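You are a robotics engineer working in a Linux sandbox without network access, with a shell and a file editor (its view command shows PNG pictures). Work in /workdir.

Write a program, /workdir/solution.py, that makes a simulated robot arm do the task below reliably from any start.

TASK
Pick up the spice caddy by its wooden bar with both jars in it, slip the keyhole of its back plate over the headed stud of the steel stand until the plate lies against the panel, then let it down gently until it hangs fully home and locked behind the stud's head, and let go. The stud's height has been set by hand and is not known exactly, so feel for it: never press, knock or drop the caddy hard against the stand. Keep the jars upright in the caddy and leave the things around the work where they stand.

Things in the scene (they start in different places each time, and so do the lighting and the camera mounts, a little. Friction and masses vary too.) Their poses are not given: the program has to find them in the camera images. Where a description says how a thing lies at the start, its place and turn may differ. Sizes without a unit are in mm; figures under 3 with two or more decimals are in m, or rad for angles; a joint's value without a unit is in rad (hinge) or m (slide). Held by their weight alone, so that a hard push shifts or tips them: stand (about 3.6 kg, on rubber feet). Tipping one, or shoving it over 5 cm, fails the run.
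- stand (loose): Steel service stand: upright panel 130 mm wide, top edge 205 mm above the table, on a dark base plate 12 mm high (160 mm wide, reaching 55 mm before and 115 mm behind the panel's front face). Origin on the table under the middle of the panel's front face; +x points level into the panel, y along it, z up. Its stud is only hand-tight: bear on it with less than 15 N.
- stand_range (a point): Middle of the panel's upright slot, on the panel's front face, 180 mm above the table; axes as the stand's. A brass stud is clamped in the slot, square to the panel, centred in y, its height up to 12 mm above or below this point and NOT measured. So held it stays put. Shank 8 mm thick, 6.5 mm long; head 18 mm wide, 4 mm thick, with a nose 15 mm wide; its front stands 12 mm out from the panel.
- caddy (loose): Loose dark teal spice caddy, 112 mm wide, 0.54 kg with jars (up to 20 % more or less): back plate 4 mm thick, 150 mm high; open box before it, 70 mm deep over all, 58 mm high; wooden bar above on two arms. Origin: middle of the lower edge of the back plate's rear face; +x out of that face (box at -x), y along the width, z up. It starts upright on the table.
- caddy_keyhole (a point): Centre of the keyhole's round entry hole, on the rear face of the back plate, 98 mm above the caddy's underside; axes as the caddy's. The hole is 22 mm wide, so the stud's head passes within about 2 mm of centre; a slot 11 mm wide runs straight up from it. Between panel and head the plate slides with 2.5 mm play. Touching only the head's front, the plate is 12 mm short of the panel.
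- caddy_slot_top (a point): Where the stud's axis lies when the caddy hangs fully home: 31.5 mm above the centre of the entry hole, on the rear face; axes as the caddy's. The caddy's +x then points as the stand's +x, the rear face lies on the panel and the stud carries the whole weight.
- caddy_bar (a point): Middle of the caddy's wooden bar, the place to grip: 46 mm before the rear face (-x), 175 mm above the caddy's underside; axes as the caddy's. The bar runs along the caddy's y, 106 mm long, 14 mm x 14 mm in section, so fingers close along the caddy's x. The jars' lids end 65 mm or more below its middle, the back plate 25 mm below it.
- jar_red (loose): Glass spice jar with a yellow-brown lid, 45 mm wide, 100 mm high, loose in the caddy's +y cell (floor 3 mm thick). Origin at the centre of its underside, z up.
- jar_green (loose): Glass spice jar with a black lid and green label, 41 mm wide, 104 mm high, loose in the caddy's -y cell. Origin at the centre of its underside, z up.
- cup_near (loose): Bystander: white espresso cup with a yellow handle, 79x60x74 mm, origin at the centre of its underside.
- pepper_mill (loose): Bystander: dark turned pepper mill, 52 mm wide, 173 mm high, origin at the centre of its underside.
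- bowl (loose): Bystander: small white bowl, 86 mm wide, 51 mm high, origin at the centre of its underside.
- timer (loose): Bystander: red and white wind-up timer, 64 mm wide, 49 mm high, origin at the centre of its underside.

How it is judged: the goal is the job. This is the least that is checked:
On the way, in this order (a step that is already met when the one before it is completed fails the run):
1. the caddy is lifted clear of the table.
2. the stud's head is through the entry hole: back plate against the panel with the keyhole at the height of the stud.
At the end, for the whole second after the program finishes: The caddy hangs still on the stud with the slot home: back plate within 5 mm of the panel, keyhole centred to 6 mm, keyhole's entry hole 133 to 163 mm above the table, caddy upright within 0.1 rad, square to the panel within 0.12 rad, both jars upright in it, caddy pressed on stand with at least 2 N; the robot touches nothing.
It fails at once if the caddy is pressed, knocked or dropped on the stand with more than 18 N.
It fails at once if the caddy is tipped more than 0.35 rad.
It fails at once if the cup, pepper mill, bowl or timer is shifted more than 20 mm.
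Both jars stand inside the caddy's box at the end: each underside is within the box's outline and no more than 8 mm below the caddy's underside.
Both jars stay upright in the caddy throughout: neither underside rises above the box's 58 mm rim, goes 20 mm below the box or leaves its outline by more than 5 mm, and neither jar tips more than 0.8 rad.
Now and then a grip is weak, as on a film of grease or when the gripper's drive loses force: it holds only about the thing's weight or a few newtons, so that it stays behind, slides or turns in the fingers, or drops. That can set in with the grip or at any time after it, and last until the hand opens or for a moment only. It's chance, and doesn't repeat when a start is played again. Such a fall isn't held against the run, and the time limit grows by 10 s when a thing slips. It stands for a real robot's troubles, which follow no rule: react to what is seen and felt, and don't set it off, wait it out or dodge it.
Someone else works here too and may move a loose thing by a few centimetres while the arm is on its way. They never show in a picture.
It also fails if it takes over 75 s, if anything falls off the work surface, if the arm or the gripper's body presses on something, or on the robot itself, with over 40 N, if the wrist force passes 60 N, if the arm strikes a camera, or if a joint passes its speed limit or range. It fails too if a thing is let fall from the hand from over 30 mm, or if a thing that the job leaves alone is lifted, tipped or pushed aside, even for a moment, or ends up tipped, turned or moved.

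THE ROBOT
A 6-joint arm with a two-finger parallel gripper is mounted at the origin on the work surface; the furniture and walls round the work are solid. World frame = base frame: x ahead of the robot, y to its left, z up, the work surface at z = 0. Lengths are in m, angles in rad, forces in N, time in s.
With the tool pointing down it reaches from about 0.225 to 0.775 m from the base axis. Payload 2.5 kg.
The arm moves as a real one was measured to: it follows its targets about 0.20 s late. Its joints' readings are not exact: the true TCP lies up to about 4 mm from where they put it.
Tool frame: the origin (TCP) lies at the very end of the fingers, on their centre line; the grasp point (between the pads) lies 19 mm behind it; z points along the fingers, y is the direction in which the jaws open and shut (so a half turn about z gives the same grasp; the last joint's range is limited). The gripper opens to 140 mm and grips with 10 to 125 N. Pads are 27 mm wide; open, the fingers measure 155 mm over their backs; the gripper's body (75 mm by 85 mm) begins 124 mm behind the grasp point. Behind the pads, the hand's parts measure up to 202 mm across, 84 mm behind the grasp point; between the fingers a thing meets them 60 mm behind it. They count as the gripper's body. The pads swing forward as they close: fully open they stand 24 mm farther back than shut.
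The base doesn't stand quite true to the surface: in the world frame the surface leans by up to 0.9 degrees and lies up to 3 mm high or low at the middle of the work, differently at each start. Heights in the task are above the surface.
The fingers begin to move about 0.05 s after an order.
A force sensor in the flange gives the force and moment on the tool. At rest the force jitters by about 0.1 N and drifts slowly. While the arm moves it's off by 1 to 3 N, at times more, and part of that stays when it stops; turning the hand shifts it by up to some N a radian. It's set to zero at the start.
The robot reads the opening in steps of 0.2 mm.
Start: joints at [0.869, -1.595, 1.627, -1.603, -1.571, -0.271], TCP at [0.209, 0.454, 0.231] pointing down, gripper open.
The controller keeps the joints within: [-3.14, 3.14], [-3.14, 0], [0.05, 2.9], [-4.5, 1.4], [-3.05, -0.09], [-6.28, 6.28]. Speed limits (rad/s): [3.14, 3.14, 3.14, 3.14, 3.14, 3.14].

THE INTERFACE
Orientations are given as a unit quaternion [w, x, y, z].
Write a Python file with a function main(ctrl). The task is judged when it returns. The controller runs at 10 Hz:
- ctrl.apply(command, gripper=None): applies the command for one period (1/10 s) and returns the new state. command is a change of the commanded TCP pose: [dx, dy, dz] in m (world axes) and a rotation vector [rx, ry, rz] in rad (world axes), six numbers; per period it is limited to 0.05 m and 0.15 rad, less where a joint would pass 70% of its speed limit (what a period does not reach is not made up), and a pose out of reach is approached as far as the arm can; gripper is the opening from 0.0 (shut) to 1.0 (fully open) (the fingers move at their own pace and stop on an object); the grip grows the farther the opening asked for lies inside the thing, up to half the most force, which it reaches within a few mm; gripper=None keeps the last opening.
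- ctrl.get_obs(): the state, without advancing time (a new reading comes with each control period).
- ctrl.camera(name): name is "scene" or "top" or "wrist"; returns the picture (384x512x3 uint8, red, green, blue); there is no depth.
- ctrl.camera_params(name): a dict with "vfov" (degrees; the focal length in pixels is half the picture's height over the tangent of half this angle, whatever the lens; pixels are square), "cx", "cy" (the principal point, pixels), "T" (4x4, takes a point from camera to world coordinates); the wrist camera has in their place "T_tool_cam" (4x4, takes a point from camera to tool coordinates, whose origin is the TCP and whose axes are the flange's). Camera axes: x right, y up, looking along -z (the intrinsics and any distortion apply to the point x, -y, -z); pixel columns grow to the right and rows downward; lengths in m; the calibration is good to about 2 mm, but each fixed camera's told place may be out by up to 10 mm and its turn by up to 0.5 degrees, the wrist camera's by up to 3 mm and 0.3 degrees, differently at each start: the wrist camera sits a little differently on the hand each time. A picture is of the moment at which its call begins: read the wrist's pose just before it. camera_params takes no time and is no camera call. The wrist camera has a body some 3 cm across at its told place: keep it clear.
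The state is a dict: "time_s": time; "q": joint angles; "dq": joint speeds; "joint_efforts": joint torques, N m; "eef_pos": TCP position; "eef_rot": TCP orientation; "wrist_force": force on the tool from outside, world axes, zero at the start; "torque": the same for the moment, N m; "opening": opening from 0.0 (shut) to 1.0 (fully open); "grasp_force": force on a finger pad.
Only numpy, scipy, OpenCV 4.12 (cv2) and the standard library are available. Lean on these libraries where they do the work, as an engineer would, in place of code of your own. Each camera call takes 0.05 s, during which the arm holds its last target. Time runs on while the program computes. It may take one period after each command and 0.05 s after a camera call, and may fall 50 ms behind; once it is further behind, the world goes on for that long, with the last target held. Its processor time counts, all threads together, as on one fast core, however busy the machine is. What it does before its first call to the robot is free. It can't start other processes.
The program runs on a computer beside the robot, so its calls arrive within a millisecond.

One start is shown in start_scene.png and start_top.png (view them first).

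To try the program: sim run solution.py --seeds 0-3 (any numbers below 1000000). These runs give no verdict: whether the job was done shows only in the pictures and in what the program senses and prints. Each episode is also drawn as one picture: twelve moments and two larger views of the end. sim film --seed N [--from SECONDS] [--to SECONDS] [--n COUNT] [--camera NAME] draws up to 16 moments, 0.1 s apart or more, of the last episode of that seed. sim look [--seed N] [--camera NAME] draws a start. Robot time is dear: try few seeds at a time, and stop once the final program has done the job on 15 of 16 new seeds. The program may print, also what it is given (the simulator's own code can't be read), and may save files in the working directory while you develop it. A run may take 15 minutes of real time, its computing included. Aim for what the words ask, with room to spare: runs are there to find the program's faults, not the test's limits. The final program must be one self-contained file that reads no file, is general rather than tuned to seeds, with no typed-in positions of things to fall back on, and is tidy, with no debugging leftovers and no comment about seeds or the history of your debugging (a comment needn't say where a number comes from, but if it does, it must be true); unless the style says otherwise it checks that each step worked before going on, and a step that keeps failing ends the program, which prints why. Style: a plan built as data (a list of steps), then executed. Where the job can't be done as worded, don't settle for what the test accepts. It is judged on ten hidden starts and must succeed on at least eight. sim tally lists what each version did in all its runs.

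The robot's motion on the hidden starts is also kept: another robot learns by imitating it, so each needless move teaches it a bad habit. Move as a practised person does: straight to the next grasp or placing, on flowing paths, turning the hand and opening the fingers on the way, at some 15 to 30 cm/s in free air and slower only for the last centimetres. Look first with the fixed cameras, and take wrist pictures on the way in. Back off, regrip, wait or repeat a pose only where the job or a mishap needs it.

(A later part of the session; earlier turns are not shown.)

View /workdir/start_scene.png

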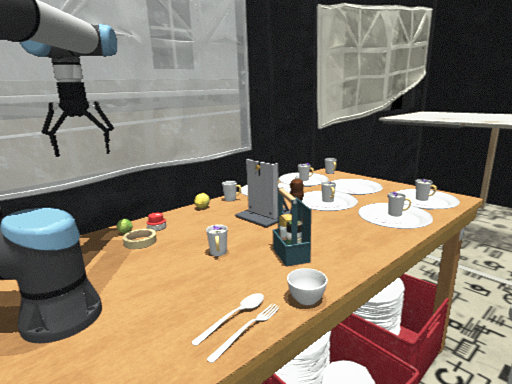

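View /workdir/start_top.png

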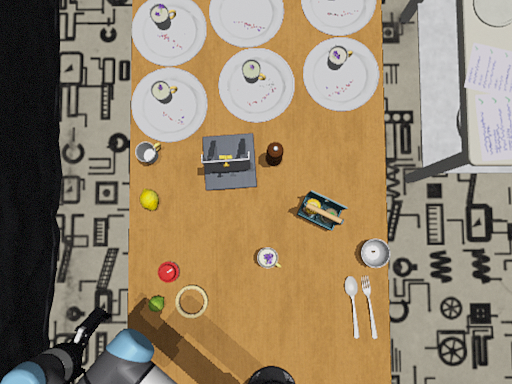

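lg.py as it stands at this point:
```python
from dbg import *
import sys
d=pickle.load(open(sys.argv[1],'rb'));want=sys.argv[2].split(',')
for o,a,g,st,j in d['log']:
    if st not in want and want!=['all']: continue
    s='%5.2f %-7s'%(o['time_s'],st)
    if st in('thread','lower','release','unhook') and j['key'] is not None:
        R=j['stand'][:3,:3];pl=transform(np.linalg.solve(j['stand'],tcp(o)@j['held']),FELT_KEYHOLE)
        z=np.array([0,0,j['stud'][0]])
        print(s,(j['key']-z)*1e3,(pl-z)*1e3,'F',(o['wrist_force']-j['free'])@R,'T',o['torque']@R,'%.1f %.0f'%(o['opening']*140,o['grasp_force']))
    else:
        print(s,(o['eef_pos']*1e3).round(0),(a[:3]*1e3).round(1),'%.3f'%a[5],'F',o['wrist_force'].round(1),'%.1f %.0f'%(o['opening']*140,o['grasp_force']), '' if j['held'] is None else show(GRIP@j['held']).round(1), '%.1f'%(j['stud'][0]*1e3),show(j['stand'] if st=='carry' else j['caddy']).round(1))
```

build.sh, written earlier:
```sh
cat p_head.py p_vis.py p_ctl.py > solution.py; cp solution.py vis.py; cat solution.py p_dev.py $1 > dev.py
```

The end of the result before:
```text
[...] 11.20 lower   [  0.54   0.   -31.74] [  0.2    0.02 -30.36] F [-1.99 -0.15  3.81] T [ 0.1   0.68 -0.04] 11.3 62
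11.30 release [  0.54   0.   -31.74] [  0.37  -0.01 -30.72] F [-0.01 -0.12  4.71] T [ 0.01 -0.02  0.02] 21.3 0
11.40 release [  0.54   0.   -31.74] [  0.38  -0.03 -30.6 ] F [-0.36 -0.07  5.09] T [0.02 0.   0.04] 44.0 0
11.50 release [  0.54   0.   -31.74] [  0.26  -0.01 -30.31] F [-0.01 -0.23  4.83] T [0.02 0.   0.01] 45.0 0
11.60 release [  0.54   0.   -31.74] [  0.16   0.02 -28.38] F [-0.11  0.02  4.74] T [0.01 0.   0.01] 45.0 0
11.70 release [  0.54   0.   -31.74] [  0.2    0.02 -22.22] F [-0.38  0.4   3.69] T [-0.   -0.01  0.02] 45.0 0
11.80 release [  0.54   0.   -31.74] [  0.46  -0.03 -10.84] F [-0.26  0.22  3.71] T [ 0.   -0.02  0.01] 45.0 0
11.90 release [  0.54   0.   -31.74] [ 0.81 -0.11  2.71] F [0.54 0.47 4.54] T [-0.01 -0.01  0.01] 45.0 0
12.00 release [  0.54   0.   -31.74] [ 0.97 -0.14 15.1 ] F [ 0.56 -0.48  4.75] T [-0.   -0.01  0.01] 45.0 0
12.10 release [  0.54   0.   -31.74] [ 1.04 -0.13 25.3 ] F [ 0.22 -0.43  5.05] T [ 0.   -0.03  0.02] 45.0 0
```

```bash
cd /workdir; cat > x_a.py <<'E'
_cg=Job._check_grip;_n=Counter()
def cg(self,firm=True):
    _cg(self,firm);st=_step();_n[st]+=1
    if st=='carry' and _n[st]==17: raise Mishap('slip','injected')
    if st=='thread' and _n[st]==18: raise Mishap('slip','injected')
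Job._check_grip=cg
_th=Job.thread
def thread(self):
    if _n['thread']>0: self.stud+=.006;self.stand.T=self.stand.T@pose(pos=(0,.002,0))
    try:_th(self)
    finally:
        if _n['thread']>18:self.stud-=.006
PLAN[4]=PLAN[4]._replace(action=thread)
E
cat > x_b.py <<'E'
_cg=Job._check_grip;_n=Counter()
def cg(self,firm=True):
    st=_step();_n[st]+=1
    if st=='carry' and _n[st]==16 or st=='lower' and _n[st]==12:
        self.arm.send(opening=.02);self.arm.send();self.arm.send(opening=0)
    _cg(self,firm)
Job._check_grip=cg
E
sh build.sh x_a.py; sim run dev.py --seeds 0 ; sh build.sh x_b.py; sim run dev.py --seeds 1
```

```text
seed 0: ran (34.55 s, 0.05 s of it while the program computed)
  peaks (forces smoothed over 0.04 s; joint_speed as a share of its limit): {'wrist_N': 7.98, 'joint_speed': 0.39}
  printed:
    4.5 s, carry: the grip lost its force
    8.7 s, carry: injected
    17.6 s, thread: injected
    33.2 s: the caddy hangs home on the stud.
    data/run_217531272.pkl
seed 0 drawn, picture: /workdir/pics/film_35_0.png
1 run
seed 1: stopped at 58.46 s: the program stopped with an error, or used up its computing time (58.46 s, 0.06 s of it while the program computed)
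  peaks (forces smoothed over 0.04 s; joint_speed as a share of its limit): {'wrist_N': 7.22, 'joint_speed': 0.35}
  printed:
    Traceback (most recent call last):
      File "/workdir/dev.py", line 1034, in main
        _p.dump(dict(log=p.log,shots=p.shots,wp=ctrl.camera_params('wrist'),tp=ctrl.camera_params('top')),open(name,'wb'));print(name)
        ~~~~~~~^^^^^^^^^^^^^^^^^^^^^^^^^^^^^^^^^^^^^^^^^^^^^^^^^^^^^^^^^^^^^^^^^^^^^^^^^^^^^^^^^^^^^^^^^^^^^^^^^^^^^^^^^^^
    OSError: [Errno 27] File too large
    5.5 s, carry: the grip lost its force
    5.5 s, set down: the bar left the fingers
    6.0 s, find again: the caddy is not upright below the hand
    17.8 s, reach: the wrist camera could not confirm the goal
    31.3 s, reach: the wrist camera could not confirm the goal
    44.9 s, reach: the wrist camera could not confirm the goal
    58.5 s, reach: the wrist camera could not confirm the goal
    Giving up: 'reach' keeps failing.
seed 1 drawn, picture: /workdir/pics/film_36_1.png
1 run
```

View /workdir/pics/film_36_1.png

```bash
cd /workdir; ls -la data/run*; python3 lg.py data/run_217531272.pkl all | awk '$1>4.0 && $1<6.4 || $1>8.5&&$1<12.6 || $1>17.4&&$1<19.6 || $1>27.0' | cut -c1-150
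```

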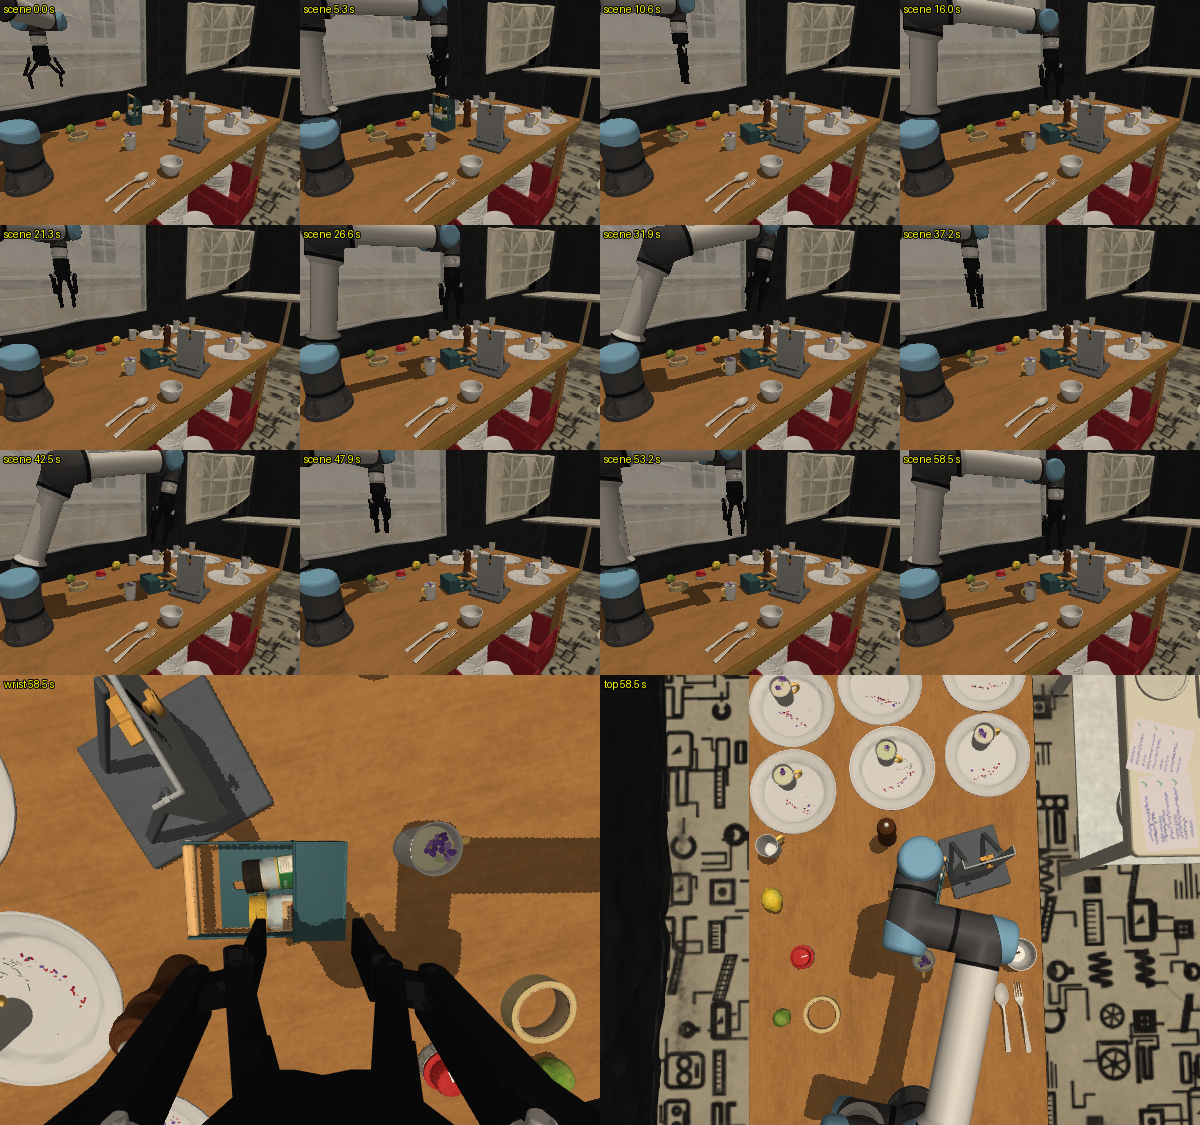

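```text
-rw-r--r-- 1 agent agent 17218661 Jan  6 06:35 data/run_217351287.pkl
-rw-r--r-- 1 agent agent 32162296 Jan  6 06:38 data/run_217531272.pkl
-rw-r--r-- 1 agent agent 67108864 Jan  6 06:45 data/run_217909492.pkl
 4.10 grip    [ 579. -212.  161.] [0. 0. 0.] 0.000 F [-5.9 -0.9 -0.1] 50.1 0  180.0 [ 624.9 -200.3    2.8    0.2   -0.3   13.4]
 4.20 grip    [ 579. -212.  159.] [0. 0. 0.] 0.000 F [-5.8 -0.6  0.3] 25.1 0  180.0 [ 624.9 -200.3    2.8    0.2   -0.3   13.4]
 4.30 grip    [ 579. -212.  159.] [0. 0. 0.] 0.000 F [-7.7 -0.4  6.4] 11.3 63  180.0 [ 624.9 -200.3    2.8    0.2   -0.3   13.4]
 4.40 carry   [ 579. -212.  159.] [0.  0.  3.6] 0.000 F [-6.6 -1.4  1.4] 11.3 63 [-0.1  0.2 -0.7  0.   0.   0. ] 180.0 [559.3 144.3   0.    0.    0.  
 4.55 carry   [ 579. -212.  161.] [-0.2  0.3  6.5] -0.000 F [-5.9 -0.6 -1.1] 13.5 10 [ 0.   0.1 -0.9  0.1  0.1  0. ] 180.0 [559.3 144.3   0.    0.    
 4.65 set_down [ 579. -211.  164.] [ 0.   0.  -1.5] 0.000 F [-6.3 -0.8 -0.5] 13.7 7 [ 0.   0.1 -0.9  0.1  0.1  0. ] 180.0 [ 624.6 -200.     4.3    0.3
 4.75 set_down [ 579. -211.  166.] [ 0.   0.  -1.5] 0.000 F [-6.5 -1.2 -0.2] 13.7 6 [ 0.   0.1 -0.9  0.1  0.1  0. ] 180.0 [ 624.8 -200.1    7.7    0.3
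 4.85 set_down [ 579. -211.  166.] [ 0.   0.  -1.5] 0.000 F [-6.3 -1.2  0.4] 13.7 6 [ 0.   0.1 -0.9  0.1  0.1  0. ] 180.0 [ 624.9 -200.2    9.6    0.2
 4.95 set_down [ 579. -211.  165.] [ 0.   0.  -1.5] 0.000 F [-6.1 -0.6  0.4] 13.7 7 [ 0.   0.1 -0.9  0.1  0.1  0. ] 180.0 [ 624.9 -200.2    9.5    0.2
 5.05 set_down [ 579. -211.  164.] [ 0.   0.  -1.5] 0.000 F [-6.3 -0.9  0.7] 13.7 7 [ 0.   0.1 -0.9  0.1  0.1  0. ] 180.0 [ 624.9 -200.2    8.6    0.2
 5.15 set_down [ 579. -211.  162.] [ 0.   0.  -1.5] 0.000 F [-6.6 -1.   0.6] 13.7 7 [ 0.   0.1 -0.9  0.1  0.1  0. ] 180.0 [ 625.  -200.1    7.3    0.2
 5.25 set_down [ 579. -211.  161.] [ 0.   0.  -1.5] 0.000 F [-6.3 -1.5  0.9] 13.7 7 [ 0.   0.1 -0.9  0.1  0.1  0. ] 180.0 [ 624.9 -200.1    5.8    0.2
 5.35 set_down [ 579. -211.  159.] [ 0.   0.  -1.5] 0.000 F [-5.9 -0.5  1.2] 13.7 7 [ 0.   0.1 -0.9  0.1  0.1  0. ] 180.0 [ 624.9 -200.1    4.4    0.2
 5.45 set_down [ 579. -211.  158.] [ 0.   0.  -1.5] 0.000 F [-6.1 -0.9  1. ] 13.7 7 [ 0.   0.1 -0.9  0.1  0.1  0. ] 180.0 [ 624.9 -200.1    2.9    0.2
 5.55 set_down [ 579. -211.  156.] [ 0.   0.  -1.5] 0.000 F [-5.9 -0.9  1.2] 13.7 7 [ 0.   0.1 -0.9  0.1  0.1  0. ] 180.0 [ 624.9 -200.1    1.4    0.2
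 5.65 set_down [ 579. -211.  155.] [ 0.   0.  -1.5] 0.000 F [-6.3 -0.7  1. ] 13.7 7 [ 0.   0.1 -0.9  0.1  0.1  0. ] 180.0 [ 624.9 -200.1   -0.1    0.2
 5.75 set_down [ 579. -211.  153.] [ 0.   0.  -1.5] 0.000 F [-5.8 -1.   0.8] 13.7 7 [ 0.   0.1 -0.9  0.1  0.1  0. ] 180.0 [ 624.9 -200.1   -1.6    0.2
 5.85 set_down [ 579. -211.  152.] [0.  0.  2.9] -0.000 F [-5.8 -0.7 -0.3] 23.7 0 [ 0.   0.1 -0.9  0.1  0.1  0. ] 180.0 [ 624.9 -200.1   -3.1    0.2  
 5.95 find_again [ 579. -211.  152.] [-0.1  0.  -1.3] 0.000 F [-5.6 -0.8  0.3] 48.6 0 [ 0.   0.1 -0.9  0.1  0.1  0. ] 180.0 [ 624.9 -200.1   -3.1    0
 6.05 find_again [ 579. -211.  152.] [0. 0. 0.] 0.000 F [-5.9 -0.8  0.2] 59.9 0 [ 0.   0.1 -0.9  0.1  0.1  0. ] 180.0 [ 624.9 -200.1   -3.1    0.2   -
 6.15 find_again [ 579. -211.  152.] [0. 0. 0.] 0.000 F [-5.6 -0.7 -0. ] 59.9 0 [ 0.   0.1 -0.9  0.1  0.1  0. ] 180.0 [ 624.9 -200.1   -3.1    0.2   -
 6.25 find_again [ 579. -211.  152.] [0. 0. 0.] 0.000 F [-5.9 -0.6  0.1] 59.9 0 [ 0.   0.1 -0.9  0.1  0.1  0. ] 180.0 [ 624.9 -200.1   -3.1    0.2   -
 8.55 carry   [466. -64. 261.] [-21.8  30.5  -0. ] -0.077 F [-3.  -2.2 -5.6] 11.5 62 [-0.2  0.1  0.   0.1  0.2 -0.1] 180.0 [559.3 144.3   0.    0.    
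 8.65 carry   [450. -41. 261.] [-11.7  22.1  -0. ] -0.049 F [-3.8 -1.7 -6.2] 11.5 62 [-0.2  0.1  0.   0.1  0.2 -0.1] 180.0 [559.3 144.3   0.    0.    
 8.75 set_down [436. -19. 261.] [ 3.2 -1.4  0. ] 0.000 F [-4.1  3.  -5.1] 11.5 62 [-0.2  0.1  0.   0.1  0.2 -0.1] 180.0 [496.3 -43.3 105.5   0.1  -0. 
 8.85 set_down [429.  -7. 261.] [ 9.6 -4.2  0. ] 0.001 F [-4.8  2.  -5.5] 11.5 62 [-0.2  0.1  0.   0.1  0.2 -0.1] 180.0 [481.7 -23.3 105.6   0.1  -0. 
 8.95 set_down [431.  -5. 261.] [16.  -6.9  0. ] 0.006 F [-5.2  0.8 -5.4] 11.5 62 [-0.2  0.1  0.   0.1  0.2 -0.1] 180.0 [475.2 -13.  105.6   0.1  -0. 
 9.05 set_down [441.  -7. 261.] [18.4 -7.9  0. ] 0.011 F [-4.4  0.4 -5.3] 11.5 62 [-0.2  0.1  0.   0.1  0.2 -0.1] 180.0 [477.3 -11.  105.3   0.1  -0. 
 9.15 set_down [455. -13. 261.] [16.6 -7.2 -0.1] 0.013 F [-2.8  0.6 -5. ] 11.5 62 [-0.2  0.1  0.   0.1  0.2 -0.1] 180.0 [486.9 -13.8 105.4   0.1  -0. 
 9.25 set_down [471. -20. 261.] [12.3 -5.3 -1.4] 0.010 F [-2.6  0.1 -4.9] 11.5 62 [-0.2  0.1  0.   0.1  0.2 -0.1] 180.0 [501.3 -19.3 105.5   0.1  -0. 
 9.35 set_down [485. -26. 260.] [11.3 -4.9 -4. ] 0.010 F [-2.3  0.1 -5.2] 11.5 62 [-0.2  0.1  0.   0.1  0.2 -0.1] 180.0 [517.1 -25.5 105.3   0.1  -0. 
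 9.45 set_down [498. -31. 258.] [ 8.2 -3.5 -6.1] 0.009 F [-2.6  0.1 -4.5] 11.5 62 [-0.2  0.1  0.   0.1  0.2 -0.1] 180.0 [531.7 -31.1 104.5   0.1  -0.1
 9.55 set_down [508. -36. 253.] [ 6.3 -2.7 -8.8] 0.009 F [-2.8  0.1 -4.9] 11.5 62 [-0.2  0.1  0.   0.1  0.2 -0.1] 180.0 [544.4 -36.  102.    0.2  -0.1
 9.65 set_down [517. -39. 246.] [  4.   -1.7 -10.7] 0.009 F [-2.6 -0.7 -4.4] 11.5 62 [-0.2  0.1  0.   0.1  0.2 -0.1] 180.0 [555.  -40.   97.5   0.2  -
 9.75 set_down [523. -42. 237.] [  1.9  -0.8 -13.7] 0.009 F [-3.1 -0.4 -4.5] 11.5 62 [-0.2  0.1  0.   0.1  0.2 -0.1] 180.0 [563.2 -43.1  90.8   0.2  -
 9.85 set_down [526. -44. 226.] [  0.2  -0.1 -15.3] 0.008 F [-2.9  0.1 -4.1] 11.5 62 [-0.2  0.1  0.   0.1  0.2 -0.1] 180.0 [569.2 -45.2  81.8   0.2  -
 9.95 set_down [528. -44. 213.] [  0.    0.  -11.4] 0.004 F [-3.4  0.3 -5.4] 11.5 62 [-0.2  0.1  0.   0.1  0.2 -0.1] 180.0 [573.2 -46.4  70.4   0.2  -
10.05 set_down [529. -45. 200.] [ 0.   0.  -8.5] 0.002 F [-3.5  0.8 -5.7] 11.5 62 [-0.2  0.1  0.   0.1  0.2 -0.1] 180.0 [575.1 -46.7  57.2   0.3  -0.2
10.15 set_down [529. -45. 189.] [ 0.   0.  -6.3] 0.001 F [-3.3  0.6 -5.8] 11.5 62 [-0.2  0.1  0.   0.1  0.2 -0.1] 180.0 [575.8 -46.7  44.4   0.3  -0.2
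10.25 set_down [529. -45. 181.] [ 0.   0.  -4.6] 0.000 F [-4.1  0.2 -5.2] 11.5 62 [-0.2  0.1  0.   0.1  0.2 -0.1] 180.0 [576.  -46.6  33.8   0.3  -0.2
10.35 set_down [529. -45. 175.] [ 0.   0.  -1.6] 0.000 F [-3.6 -0.3 -5.7] 11.5 62 [-0.2  0.1  0.   0.1  0.2 -0.1] 180.0 [576.1 -46.5  25.6   0.3  -0.2
10.45 set_down [529. -45. 171.] [ 0.   0.  -1.5] 0.000 F [-3.6  0.5 -5.6] 11.5 62 [-0.2  0.1  0.   0.1  0.2 -0.1] 180.0 [576.1 -46.4  19.4   0.3  -0.2
10.55 set_down [529. -45. 169.] [ 0.   0.  -1.5] 0.000 F [-3.5  0.3 -5. ] 11.5 62 [-0.2  0.1  0.   0.1  0.2 -0.1] 180.0 [576.1 -46.4  15.5   0.3  -0.2
10.65 set_down [529. -45. 167.] [ 0.   0.  -1.5] 0.000 F [-3.3 -0.  -4.7] 11.5 62 [-0.2  0.1  0.   0.1  0.2 -0.1] 180.0 [576.2 -46.4  13.    0.3  -0.2
10.75 set_down [529. -45. 165.] [ 0.   0.  -1.5] 0.000 F [-3.9  0.1 -4.8] 11.5 62 [-0.2  0.1  0.   0.1  0.2 -0.1] 180.0 [576.2 -46.3  11.2   0.3  -0.2
10.85 set_down [529. -45. 164.] [ 0.   0.  -1.5] 0.000 F [-3.7  0.1 -5. ] 11.5 62 [-0.2  0.1  0.   0.1  0.2 -0.1] 180.0 [576.2 -46.4   9.5   0.3  -0.2
10.95 set_down [529. -45. 162.] [ 0.   0.  -1.5] 0.000 F [-3.4  0.1 -5.2] 11.5 62 [-0.2  0.1  0.   0.1  0.2 -0.1] 180.0 [576.2 -46.4   8.    0.3  -0.2
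11.05 set_down [529. -45. 161.] [ 0.   0.  -1.5] 0.000 F [-3.3  0.2 -5.1] 11.5 62 [-0.2  0.1  0.   0.1  0.2 -0.1] 180.0 [576.2 -46.4   6.4   0.3  -0.2
11.15 set_down [529. -45. 159.] [ 0.   0.  -1.5] 0.000 F [-4.2 -1.3  0.3] 11.5 62 [-0.2  0.1  0.   0.1  0.2 -0.1] 180.0 [576.2 -46.3   4.9   0.3  -0.2
11.25 set_down [530. -45. 158.] [-0.3  0.1  2.4] -0.000 F [-3.6  0.  -0.2] 21.3 0 [-0.2  0.1  0.   0.1  0.2 -0.1] 180.0 [576.3 -46.5   3.5   0.3  -0.2
11.35 find_again [529. -45. 158.] [ 0.3 -0.  -0.8] 0.000 F [-3.9  0.1  0. ] 46.4 0 [-0.2  0.1  0.   0.1  0.2 -0.1] 180.0 [576.3 -46.5   3.5   0.3  -0.
11.45 find_again [530. -45. 159.] [0. 0. 0.] 0.000 F [-4.   0.1 -0. ] 59.9 0 [-0.2  0.1  0.   0.1  0.2 -0.1] 180.0 [576.3 -46.5   3.5   0.3  -0.2  -2.
11.55 find_again [530. -45. 158.] [0. 0. 0.] 0.000 F [-3.6  0.3  0.1] 59.9 0 [-0.2  0.1  0.   0.1  0.2 -0.1] 180.0 [576.3 -46.5   3.5   0.3  -0.2  -2.
11.65 find_again [530. -45. 158.] [0. 0. 0.] 0.000 F [-3.9  0.3  0.1] 59.9 0 [-0.2  0.1  0.   0.1  0.2 -0.1] 180.0 [576.3 -46.5   3.5   0.3  -0.2  -2.
11.80 reach   [530. -45. 158.] [ 0.3 -0.   1.2] 0.001 F [-3.7  0.2 -0. ] 59.9 0 [-0.2  0.1  0.   0.1  0.2 -0.1] 180.0 [576.6 -46.3   3.7   0.3  -0.2  
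11.90 grip    [530. -45. 159.] [0. 0. 0.] 0.000 F [-3.3 -0.1 -0.2] 50.1 0 [-0.2  0.1  0.   0.1  0.2 -0.1] 180.0 [576.6 -46.3   3.7   0.3  -0.2  -2.6]
12.00 grip    [530. -45. 159.] [0. 0. 0.] 0.000 F [-3.5  0.  -0.1] 25.1 0 [-0.2  0.1  0.   0.1  0.2 -0.1] 180.0 [576.6 -46.3   3.7   0.3  -0.2  -2.6]
12.10 grip    [530. -45. 160.] [0. 0. 0.] 0.000 F [-4.8 -0.1  1.8] 11.3 62 [-0.2  0.1  0.   0.1  0.2 -0.1] 180.0 [576.6 -46.3   3.7   0.3  -0.2  -2.6]
12.20 carry   [530. -45. 160.] [0.  0.  3.1] 0.000 F [-2.9 -0.2 -3.8] 11.3 62 [-0.2  0.1 -0.2  0.   0.   0. ] 180.0 [559.3 144.3   0.    0.    0.  -18
12.35 carry   [529. -45. 162.] [-4.  -2.9  9.3] 0.019 F [-3.   0.7 -6.1] 11.3 61 [ 0.2  0.1 -0.3  0.1 -0.  -0.1] 180.0 [553.  142.8   3.6   0.3   0.2 
12.45 carry   [528. -46. 167.] [-1.6 -1.1 21.5] 0.008 F [-4.3  0.2 -6.7] 11.3 61 [ 0.2  0.1 -0.3  0.1 -0.  -0.1] 180.0 [553.  142.8   3.6   0.3   0.2 
12.55 carry   [526. -48. 180.] [-1.  -0.3 19.4] 0.003 F [-3.9  0.5 -5.6] 11.3 61 [ 0.2  0.1 -0.3  0.1 -0.  -0.1] 180.0 [553.  142.8   3.6   0.3   0.2 
17.45 thread  [-6.29  0.    0.  ] [-8.03 -0.09 -0.02] F [-0.2  -0.39  0.02] T [-0.05  0.09  0.01] 11.3 61
17.55 thread  [-5.53  0.    0.  ] [-7.27 -0.1  -0.03] F [-0.03 -0.25 -0.42] T [-0.05  0.1   0.01] 11.3 61
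17.65 thread  [-4.77  0.    0.  ] [-6.55 -0.07 -0.07] F [-0.22 -0.43 -0.57] T [-0.05  0.1   0.01] 11.3 61
17.75 draw_back [503. 155. 245.] [-1.   0.3  0. ] 0.000 F [-1.8  0.3 -5.5] 11.3 61 [-0.5  0.1 -0.5  0.1  0.3 -0.2] 180.9 [545.6 144.9  88.    0.8   0.
17.85 draw_back [503. 155. 245.] [-1.   0.3  0. ] 0.000 F [-1.8  0.6 -5.7] 11.3 61 [-0.5  0.1 -0.5  0.1  0.3 -0.2] 180.9 [546.3 144.6  88.1   0.8   0.
17.95 draw_back [502. 155. 245.] [-1.   0.3  0. ] 0.000 F [-1.7  0.6 -5.3] 11.3 61 [-0.5  0.1 -0.5  0.1  0.3 -0.2] 180.9 [546.2 144.7  88.    0.8   0.
18.05 draw_back [501. 156. 245.] [-1.   0.3  0. ] 0.000 F [-1.4  0.3 -5. ] 11.3 61 [-0.5  0.1 -0.5  0.1  0.3 -0.2] 180.9 [545.7 144.8  88.1   0.8   0.
18.15 draw_back [500. 156. 245.] [-2.4  0.7  0. ] 0.000 F [-1.1  0.2 -5.2] 11.3 61 [-0.5  0.1 -0.5  0.1  0.3 -0.2] 180.9 [544.9 145.1  88.1   0.8   0.
18.25 draw_back [499. 156. 245.] [-2.4  0.7  0. ] 0.000 F [-1.7 -0.1 -5.3] 11.3 61 [-0.5  0.1 -0.5  0.1  0.3 -0.2] 180.9 [543.9 145.4  88.1   0.8   0.
18.35 draw_back [497. 157. 245.] [-2.4  0.7  0. ] 0.000 F [-1.1 -0.  -5.3] 11.3 61 [-0.5  0.1 -0.5  0.1  0.3 -0.2] 180.9 [542.3 145.8  88.1   0.8   0.
18.45 draw_back [494. 158. 245.] [-2.4  0.7  0. ] 0.000 F [-1.5  0.1 -5. ] 11.3 61 [-0.5  0.1 -0.5  0.1  0.3 -0.2] 180.9 [540.2 146.4  88.1   0.8   0.
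18.55 draw_back [492. 158. 245.] [-2.4  0.7  0. ] 0.000 F [-1.3  0.4 -4.9] 11.3 61 [-0.5  0.1 -0.5  0.1  0.3 -0.2] 180.9 [538.  147.1  88.2   0.8   0.
18.65 set_down [489. 159. 245.] [-3.3  1.   0.4] -0.000 F [-1.2  0.5 -5.7] 11.3 61 [-0.5  0.1 -0.5  0.1  0.3 -0.2] 180.9 [535.6 147.8  88.1   0.8   0.
18.75 set_down [486. 160. 245.] [-9.9  3.1  1.3] -0.000 F [-0.6 -0.1 -5.4] 11.3 61 [-0.5  0.1 -0.5  0.1  0.3 -0.2] 180.9 [533.2 148.5  88.2   0.8   0.
18.85 set_down [480. 162. 246.] [-14.8   4.7   1.8] -0.000 F [-0.3  0.  -5.5] 11.3 61 [-0.5  0.1 -0.5  0.1  0.3 -0.2] 180.9 [530.  149.4  88.4   0.8  
18.95 set_down [470. 165. 247.] [-11.1   3.5   0.4] -0.000 F [-0.9  0.5 -5.6] 11.3 61 [-0.5  0.1 -0.5  0.1  0.3 -0.2] 180.9 [523.6 151.4  89.1   0.8  
19.05 set_down [458. 169. 248.] [-10.2   3.2  -1.7] -0.000 F [-1.1 -0.1 -5. ] 11.3 61 [-0.5  0.1 -0.5  0.1  0.3 -0.2] 180.9 [513.4 154.7  90.4   0.7  
19.15 set_down [448. 173. 248.] [-7.9  2.5 -3.4] -0.000 F [-1.6 -0.1 -4.8] 11.3 61 [-0.5  0.1 -0.5  0.1  0.3 -0.2] 180.9 [502.1 158.2  91.4   0.7   0.
19.25 set_down [438. 175. 246.] [-7.1  2.3 -6.2] -0.000 F [-2.   0.4 -4.6] 11.3 61 [-0.5  0.1 -0.5  0.1  0.3 -0.2] 180.9 [491.6 161.5  91.2   0.7   0.
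19.35 set_down [430. 178. 241.] [-4.7  1.5 -7.6] -0.000 F [-1.7 -0.  -5.5] 11.3 61 [-0.5  0.1 -0.5  0.1  0.3 -0.2] 180.9 [482.3 164.3  89.2   0.6   0.
19.45 set_down [424. 180. 235.] [ -3.2   1.  -10.1] -0.000 F [-1.9  0.7 -4.4] 11.3 61 [-0.5  0.1 -0.5  0.1  0.3 -0.2] 180.9 [474.4 166.7  85.1   0.6  
19.55 set_down [419. 181. 227.] [ -1.3   0.4 -11.4] -0.000 F [-1.7  0.3 -5.1] 11.3 61 [-0.5  0.1 -0.5  0.1  0.3 -0.2] 180.9 [468.1 168.5  79.    0.5  
27.05 thread  [-10.05   0.     5.2 ] [-10.68  -0.02   6.55] F [-1.7  -0.01  0.31] T [-0.03  0.74 -0.02] 11.3 61
27.20 thread  [-10.05   0.     4.4 ] [-10.67  -0.07   5.48] F [-1.65 -0.06  0.36] T [-0.03  0.75 -0.01] 11.3 61
27.30 thread  [-10.04   0.     3.6 ] [-10.66  -0.05   4.83] F [-1.21  0.2   0.03] T [-0.03  0.72 -0.01] 11.3 61
27.40 thread  [-10.01   0.     2.8 ] [-10.64  -0.06   4.11] F [-1.1   0.19  0.36] T [-0.03  0.65  0.01] 11.3 61
27.50 thread  [-9.96  0.    2.  ] [-10.55  -0.05   3.35] F [-0.14  0.36 -0.2 ] T [-0.09  0.23 -0.01] 11.3 61
27.60 thread  [-9.16  0.    1.2 ] [-10.28  -0.09   2.65] F [-0.07  0.3   0.31] T [-0.    0.13  0.  ] 11.3 61
27.70 thread  [-8.36  0.    1.2 ] [-9.94 -0.09  1.91] F [-0.04  0.11 -0.02] T [-0.02  0.11  0.  ] 11.3 61
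27.80 thread  [-7.56  0.8   1.16] [-9.38 -0.08  1.43] F [-0.93  0.03  0.32] T [-0.1   0.42 -0.  ] 11.3 61
27.90 thread  [-8.57  1.6   1.12] [-8.84  0.25  1.16] F [-0.2  -1.34 -0.55] T [-0.54  0.16 -0.05] 11.3 61
28.00 thread  [-7.77  1.53  1.12] [-8.64  0.52  1.02] F [-0.45 -2.12 -0.28] T [-0.95  0.17 -0.09] 11.3 61
28.10 thread  [-6.97  1.33  1.12] [-8.46  0.74  0.94] F [-0.61 -2.61 -0.37] T [-1.12  0.35 -0.11] 11.3 61
28.25 thread  [-7.6   1.08  1.12] [-7.88  0.72  0.84] F [-0.69 -2.88 -0.98] T [-1.19  0.37 -0.13] 11.3 61
28.35 thread  [-7.01  0.8   1.1 ] [-7.82  0.64  0.86] F [-0.7  -2.69 -0.87] T [-1.08  0.31 -0.11] 11.3 61
28.45 thread  [-6.93  0.56  1.09] [-7.72  0.5   0.91] F [-0.83 -2.01 -0.71] T [-0.93  0.33 -0.11] 11.3 61
28.55 thread  [-6.83  0.37  1.09] [-7.52  0.33  0.91] F [-0.37 -1.58 -0.8 ] T [-0.76  0.28 -0.08] 11.3 61
28.65 thread  [-6.03  0.23  1.09] [-7.33  0.19  0.93] F [-0.08 -1.32 -0.5 ] T [-0.57  0.25 -0.06] 11.3 61
28.75 thread  [-5.23  0.15  1.09] [-6.88  0.05  0.94] F [-0.58 -0.96 -0.54] T [-0.48  0.22 -0.04] 11.3 61
28.85 thread  [-4.43  0.11  1.09] [-6.21 -0.03  1.  ] F [-0.29 -0.61 -0.55] T [-0.42  0.21 -0.05] 11.3 61
28.95 thread  [-3.71  0.08  1.09] [-5.47 -0.08  0.99] F [-0.26 -0.53 -0.34] T [-0.38  0.18 -0.02] 11.3 61
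29.05 thread  [-2.97  0.07  1.09] [-4.76 -0.1   0.94] F [-0.59 -0.47 -0.27] T [-0.34  0.17 -0.04] 11.3 61
29.15 thread  [-2.26  0.07  1.09] [-4.   -0.11  1.01] F [-0.06 -0.75 -0.32] T [-0.32  0.16 -0.02] 11.3 61
29.30 thread  [-1.5   0.07  1.09] [-3.04 -0.13  0.95] F [-0.22 -0.45 -0.47] T [-0.27  0.15 -0.02] 11.3 61
29.40 thread  [-0.7   0.07  1.09] [-2.42 -0.15  1.  ] F [-0.28 -0.51 -0.27] T [-0.24  0.16 -0.03] 11.3 61
29.50 thread  [0.08 0.07 1.09] [-1.7  -0.08  1.02] F [-0.33  0.3  -0.01] T [-0.1   0.11  0.  ] 11.3 61
29.60 thread  [0.8  0.07 1.09] [-0.94 -0.06  1.02] F [-0.35  0.07 -0.28] T [-0.06  0.1   0.02] 11.3 61
29.70 thread  [1.56 0.07 1.09] [-0.18 -0.03  1.05] F [ 0.07  0.17 -0.53] T [-0.04  0.09  0.  ] 11.3 61
29.80 thread  [0.72 0.07 1.09] [ 0.54 -0.05  1.01] F [-1.38  0.34  0.19] T [-0.    0.47 -0.06] 11.3 61
29.90 lower   [0.72 0.07 0.09] [0.85 0.04 0.85] F [-3.    0.54  0.28] T [-0.03  1.11 -0.15] 11.3 61
30.00 lower   [ 0.72  0.07 -1.11] [0.65 0.04 0.41] F [-1.88  0.31  0.15] T [-0.05  0.71 -0.08] 11.3 61
30.10 lower   [ 0.72  0.07 -2.31] [ 0.48  0.01 -0.39] F [-0.83  0.03  0.5 ] T [-0.05  0.38 -0.04] 11.3 61
30.20 lower   [ 0.71  0.07 -3.51] [ 0.41 -0.01 -1.43] F [-0.36  0.21  0.09] T [-0.03  0.21 -0.02] 11.3 61
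30.30 lower   [ 0.71  0.07 -4.71] [ 0.4  -0.06 -2.55] F [0.05 0.23 0.12] T [-0.04  0.15 -0.  ] 11.3 61
30.40 lower   [ 0.71  0.07 -5.91] [ 0.34 -0.01 -3.72] F [0.16 0.32 0.17] T [-0.04  0.13 -0.01] 11.3 61
30.50 lower   [ 0.71  0.07 -7.11] [ 0.38 -0.02 -4.91] F [0.21 0.29 0.15] T [-0.03  0.12 -0.01] 11.3 61
30.60 lower   [ 0.71  0.07 -8.31] [ 0.35 -0.01 -6.12] F [0.26 0.01 0.49] T [-0.04  0.12  0.  ] 11.3 61
30.70 lower   [  0.71   0.07 -10.  ] [ 0.3   0.01 -7.37] F [-0.16  0.27  0.48] T [-0.06  0.12 -0.02] 11.3 61
30.80 lower   [  0.71   0.07 -12.69] [ 0.37 -0.14 -8.8 ] F [-0.29 -0.94  0.84] T [-0.48  0.17 -0.06] 11.3 61
30.90 lower   [  0.71   0.02 -15.69] [  0.39  -0.24 -10.86] F [-0.13 -1.35  0.87] T [-0.57  0.14 -0.07] 11.3 61
31.00 lower   [  0.71  -0.06 -18.69] [  0.4   -0.29 -13.43] F [-0.11 -1.35  0.77] T [-0.57  0.12 -0.06] 11.3 61
31.10 lower   [  0.71  -0.14 -21.69] [  0.4   -0.33 -16.22] F [-0.2  -1.15  0.95] T [-0.53  0.12 -0.05] 11.3 61
31.20 lower   [  0.71  -0.2  -24.69] [  0.33  -0.34 -19.24] F [-0.03 -0.88  0.53] T [-0.5   0.15 -0.05] 11.3 61
31.30 lower   [  0.71  -0.25 -26.85] [  0.38  -0.4  -22.1 ] F [-0.13 -0.67  0.4 ] T [-0.45  0.12 -0.04] 11.3 61
31.40 lower   [  0.71  -0.29 -28.18] [  0.37  -0.49 -24.7 ] F [ 0.   -0.85  0.34] T [-0.4   0.08 -0.04] 11.3 61
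31.50 lower   [  0.71  -0.31 -29.01] [  0.33  -0.5  -26.7 ] F [-0.1  -0.65  0.37] T [-0.37  0.08 -0.04] 11.3 61
31.60 lower   [  0.71  -0.32 -29.71] [  0.37  -0.53 -27.99] F [ 0.02 -0.93  0.35] T [-0.35  0.09 -0.02] 11.3 61
31.70 lower   [  0.71  -0.32 -30.41] [  0.34  -0.53 -28.97] F [ 0.16 -0.55  0.35] T [-0.34  0.08 -0.03] 11.3 61
31.80 lower   [  0.71  -0.33 -31.11] [  0.37  -0.52 -29.77] F [ 0.14 -0.89  0.61] T [-0.34  0.08 -0.03] 11.3 61
31.90 lower   [  0.71  -0.33 -31.81] [  0.36  -0.56 -30.53] F [ 0.07 -0.69  0.1 ] T [-0.35  0.09 -0.03] 11.3 61
32.00 lower   [  0.71  -0.33 -32.51] [  0.35  -0.56 -31.24] F [ 0.07 -0.7   1.05] T [-0.41  0.11 -0.04] 11.3 61
32.10 lower   [  0.71  -0.36 -33.21] [  0.47  -0.59 -31.74] F [-1.   -1.36  4.01] T [-0.63  0.35 -0.11] 11.3 62
32.20 release [  0.71  -0.36 -33.21] [  0.58  -0.47 -32.16] F [0.18 0.36 5.5 ] T [-0.    0.04  0.01] 21.3 0
32.30 release [  0.71  -0.36 -33.21] [  0.58  -0.45 -32.01] F [0.3  0.19 5.61] T [-0.02  0.04  0.  ] 44.2 0
32.40 release [  0.71  -0.36 -33.21] [  0.47  -0.51 -31.68] F [-0.08  0.52  5.12] T [-0.03  0.03 -0.  ] 45.0 0
32.50 release [  0.71  -0.36 -33.21] [  0.38  -0.56 -29.7 ] F [-0.21  0.68  4.64] T [-0.04  0.04  0.01] 45.0 0
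32.60 release [  0.71  -0.36 -33.21] [  0.26  -0.47 -23.57] F [-0.04 -0.38  4.54] T [-0.04  0.03  0.01] 45.0 0
32.70 release [  0.71  -0.36 -33.21] [  0.37  -0.26 -12.2 ] F [0.38 0.62 4.93] T [-0.03  0.03  0.  ] 45.0 0
32.80 release [  0.71  -0.36 -33.21] [0.46 0.04 1.32] F [0.06 0.1  5.08] T [-0.03  0.03  0.01] 45.0 0
32.90 release [  0.71  -0.36 -33.21] [ 0.4   0.22 13.71] F [0.32 0.09 5.35] T [-0.03  0.04  0.  ] 45.0 0
33.00 release [  0.71  -0.36 -33.21] [ 0.28  0.37 23.84] F [-0.15  0.1   5.61] T [-0.04  0.04  0.01] 45.0 0
33.10 release [  0.71  -0.36 -33.21] [ 0.15  0.46 31.7 ] F [-0.16  0.63  5.69] T [-0.03  0.05  0.01] 45.0 0
33.20 release [  0.71  -0.36 -33.21] [ 0.08  0.56 37.53] F [0.27 0.25 5.47] T [-0.04  0.03  0.  ] 45.0 0
```

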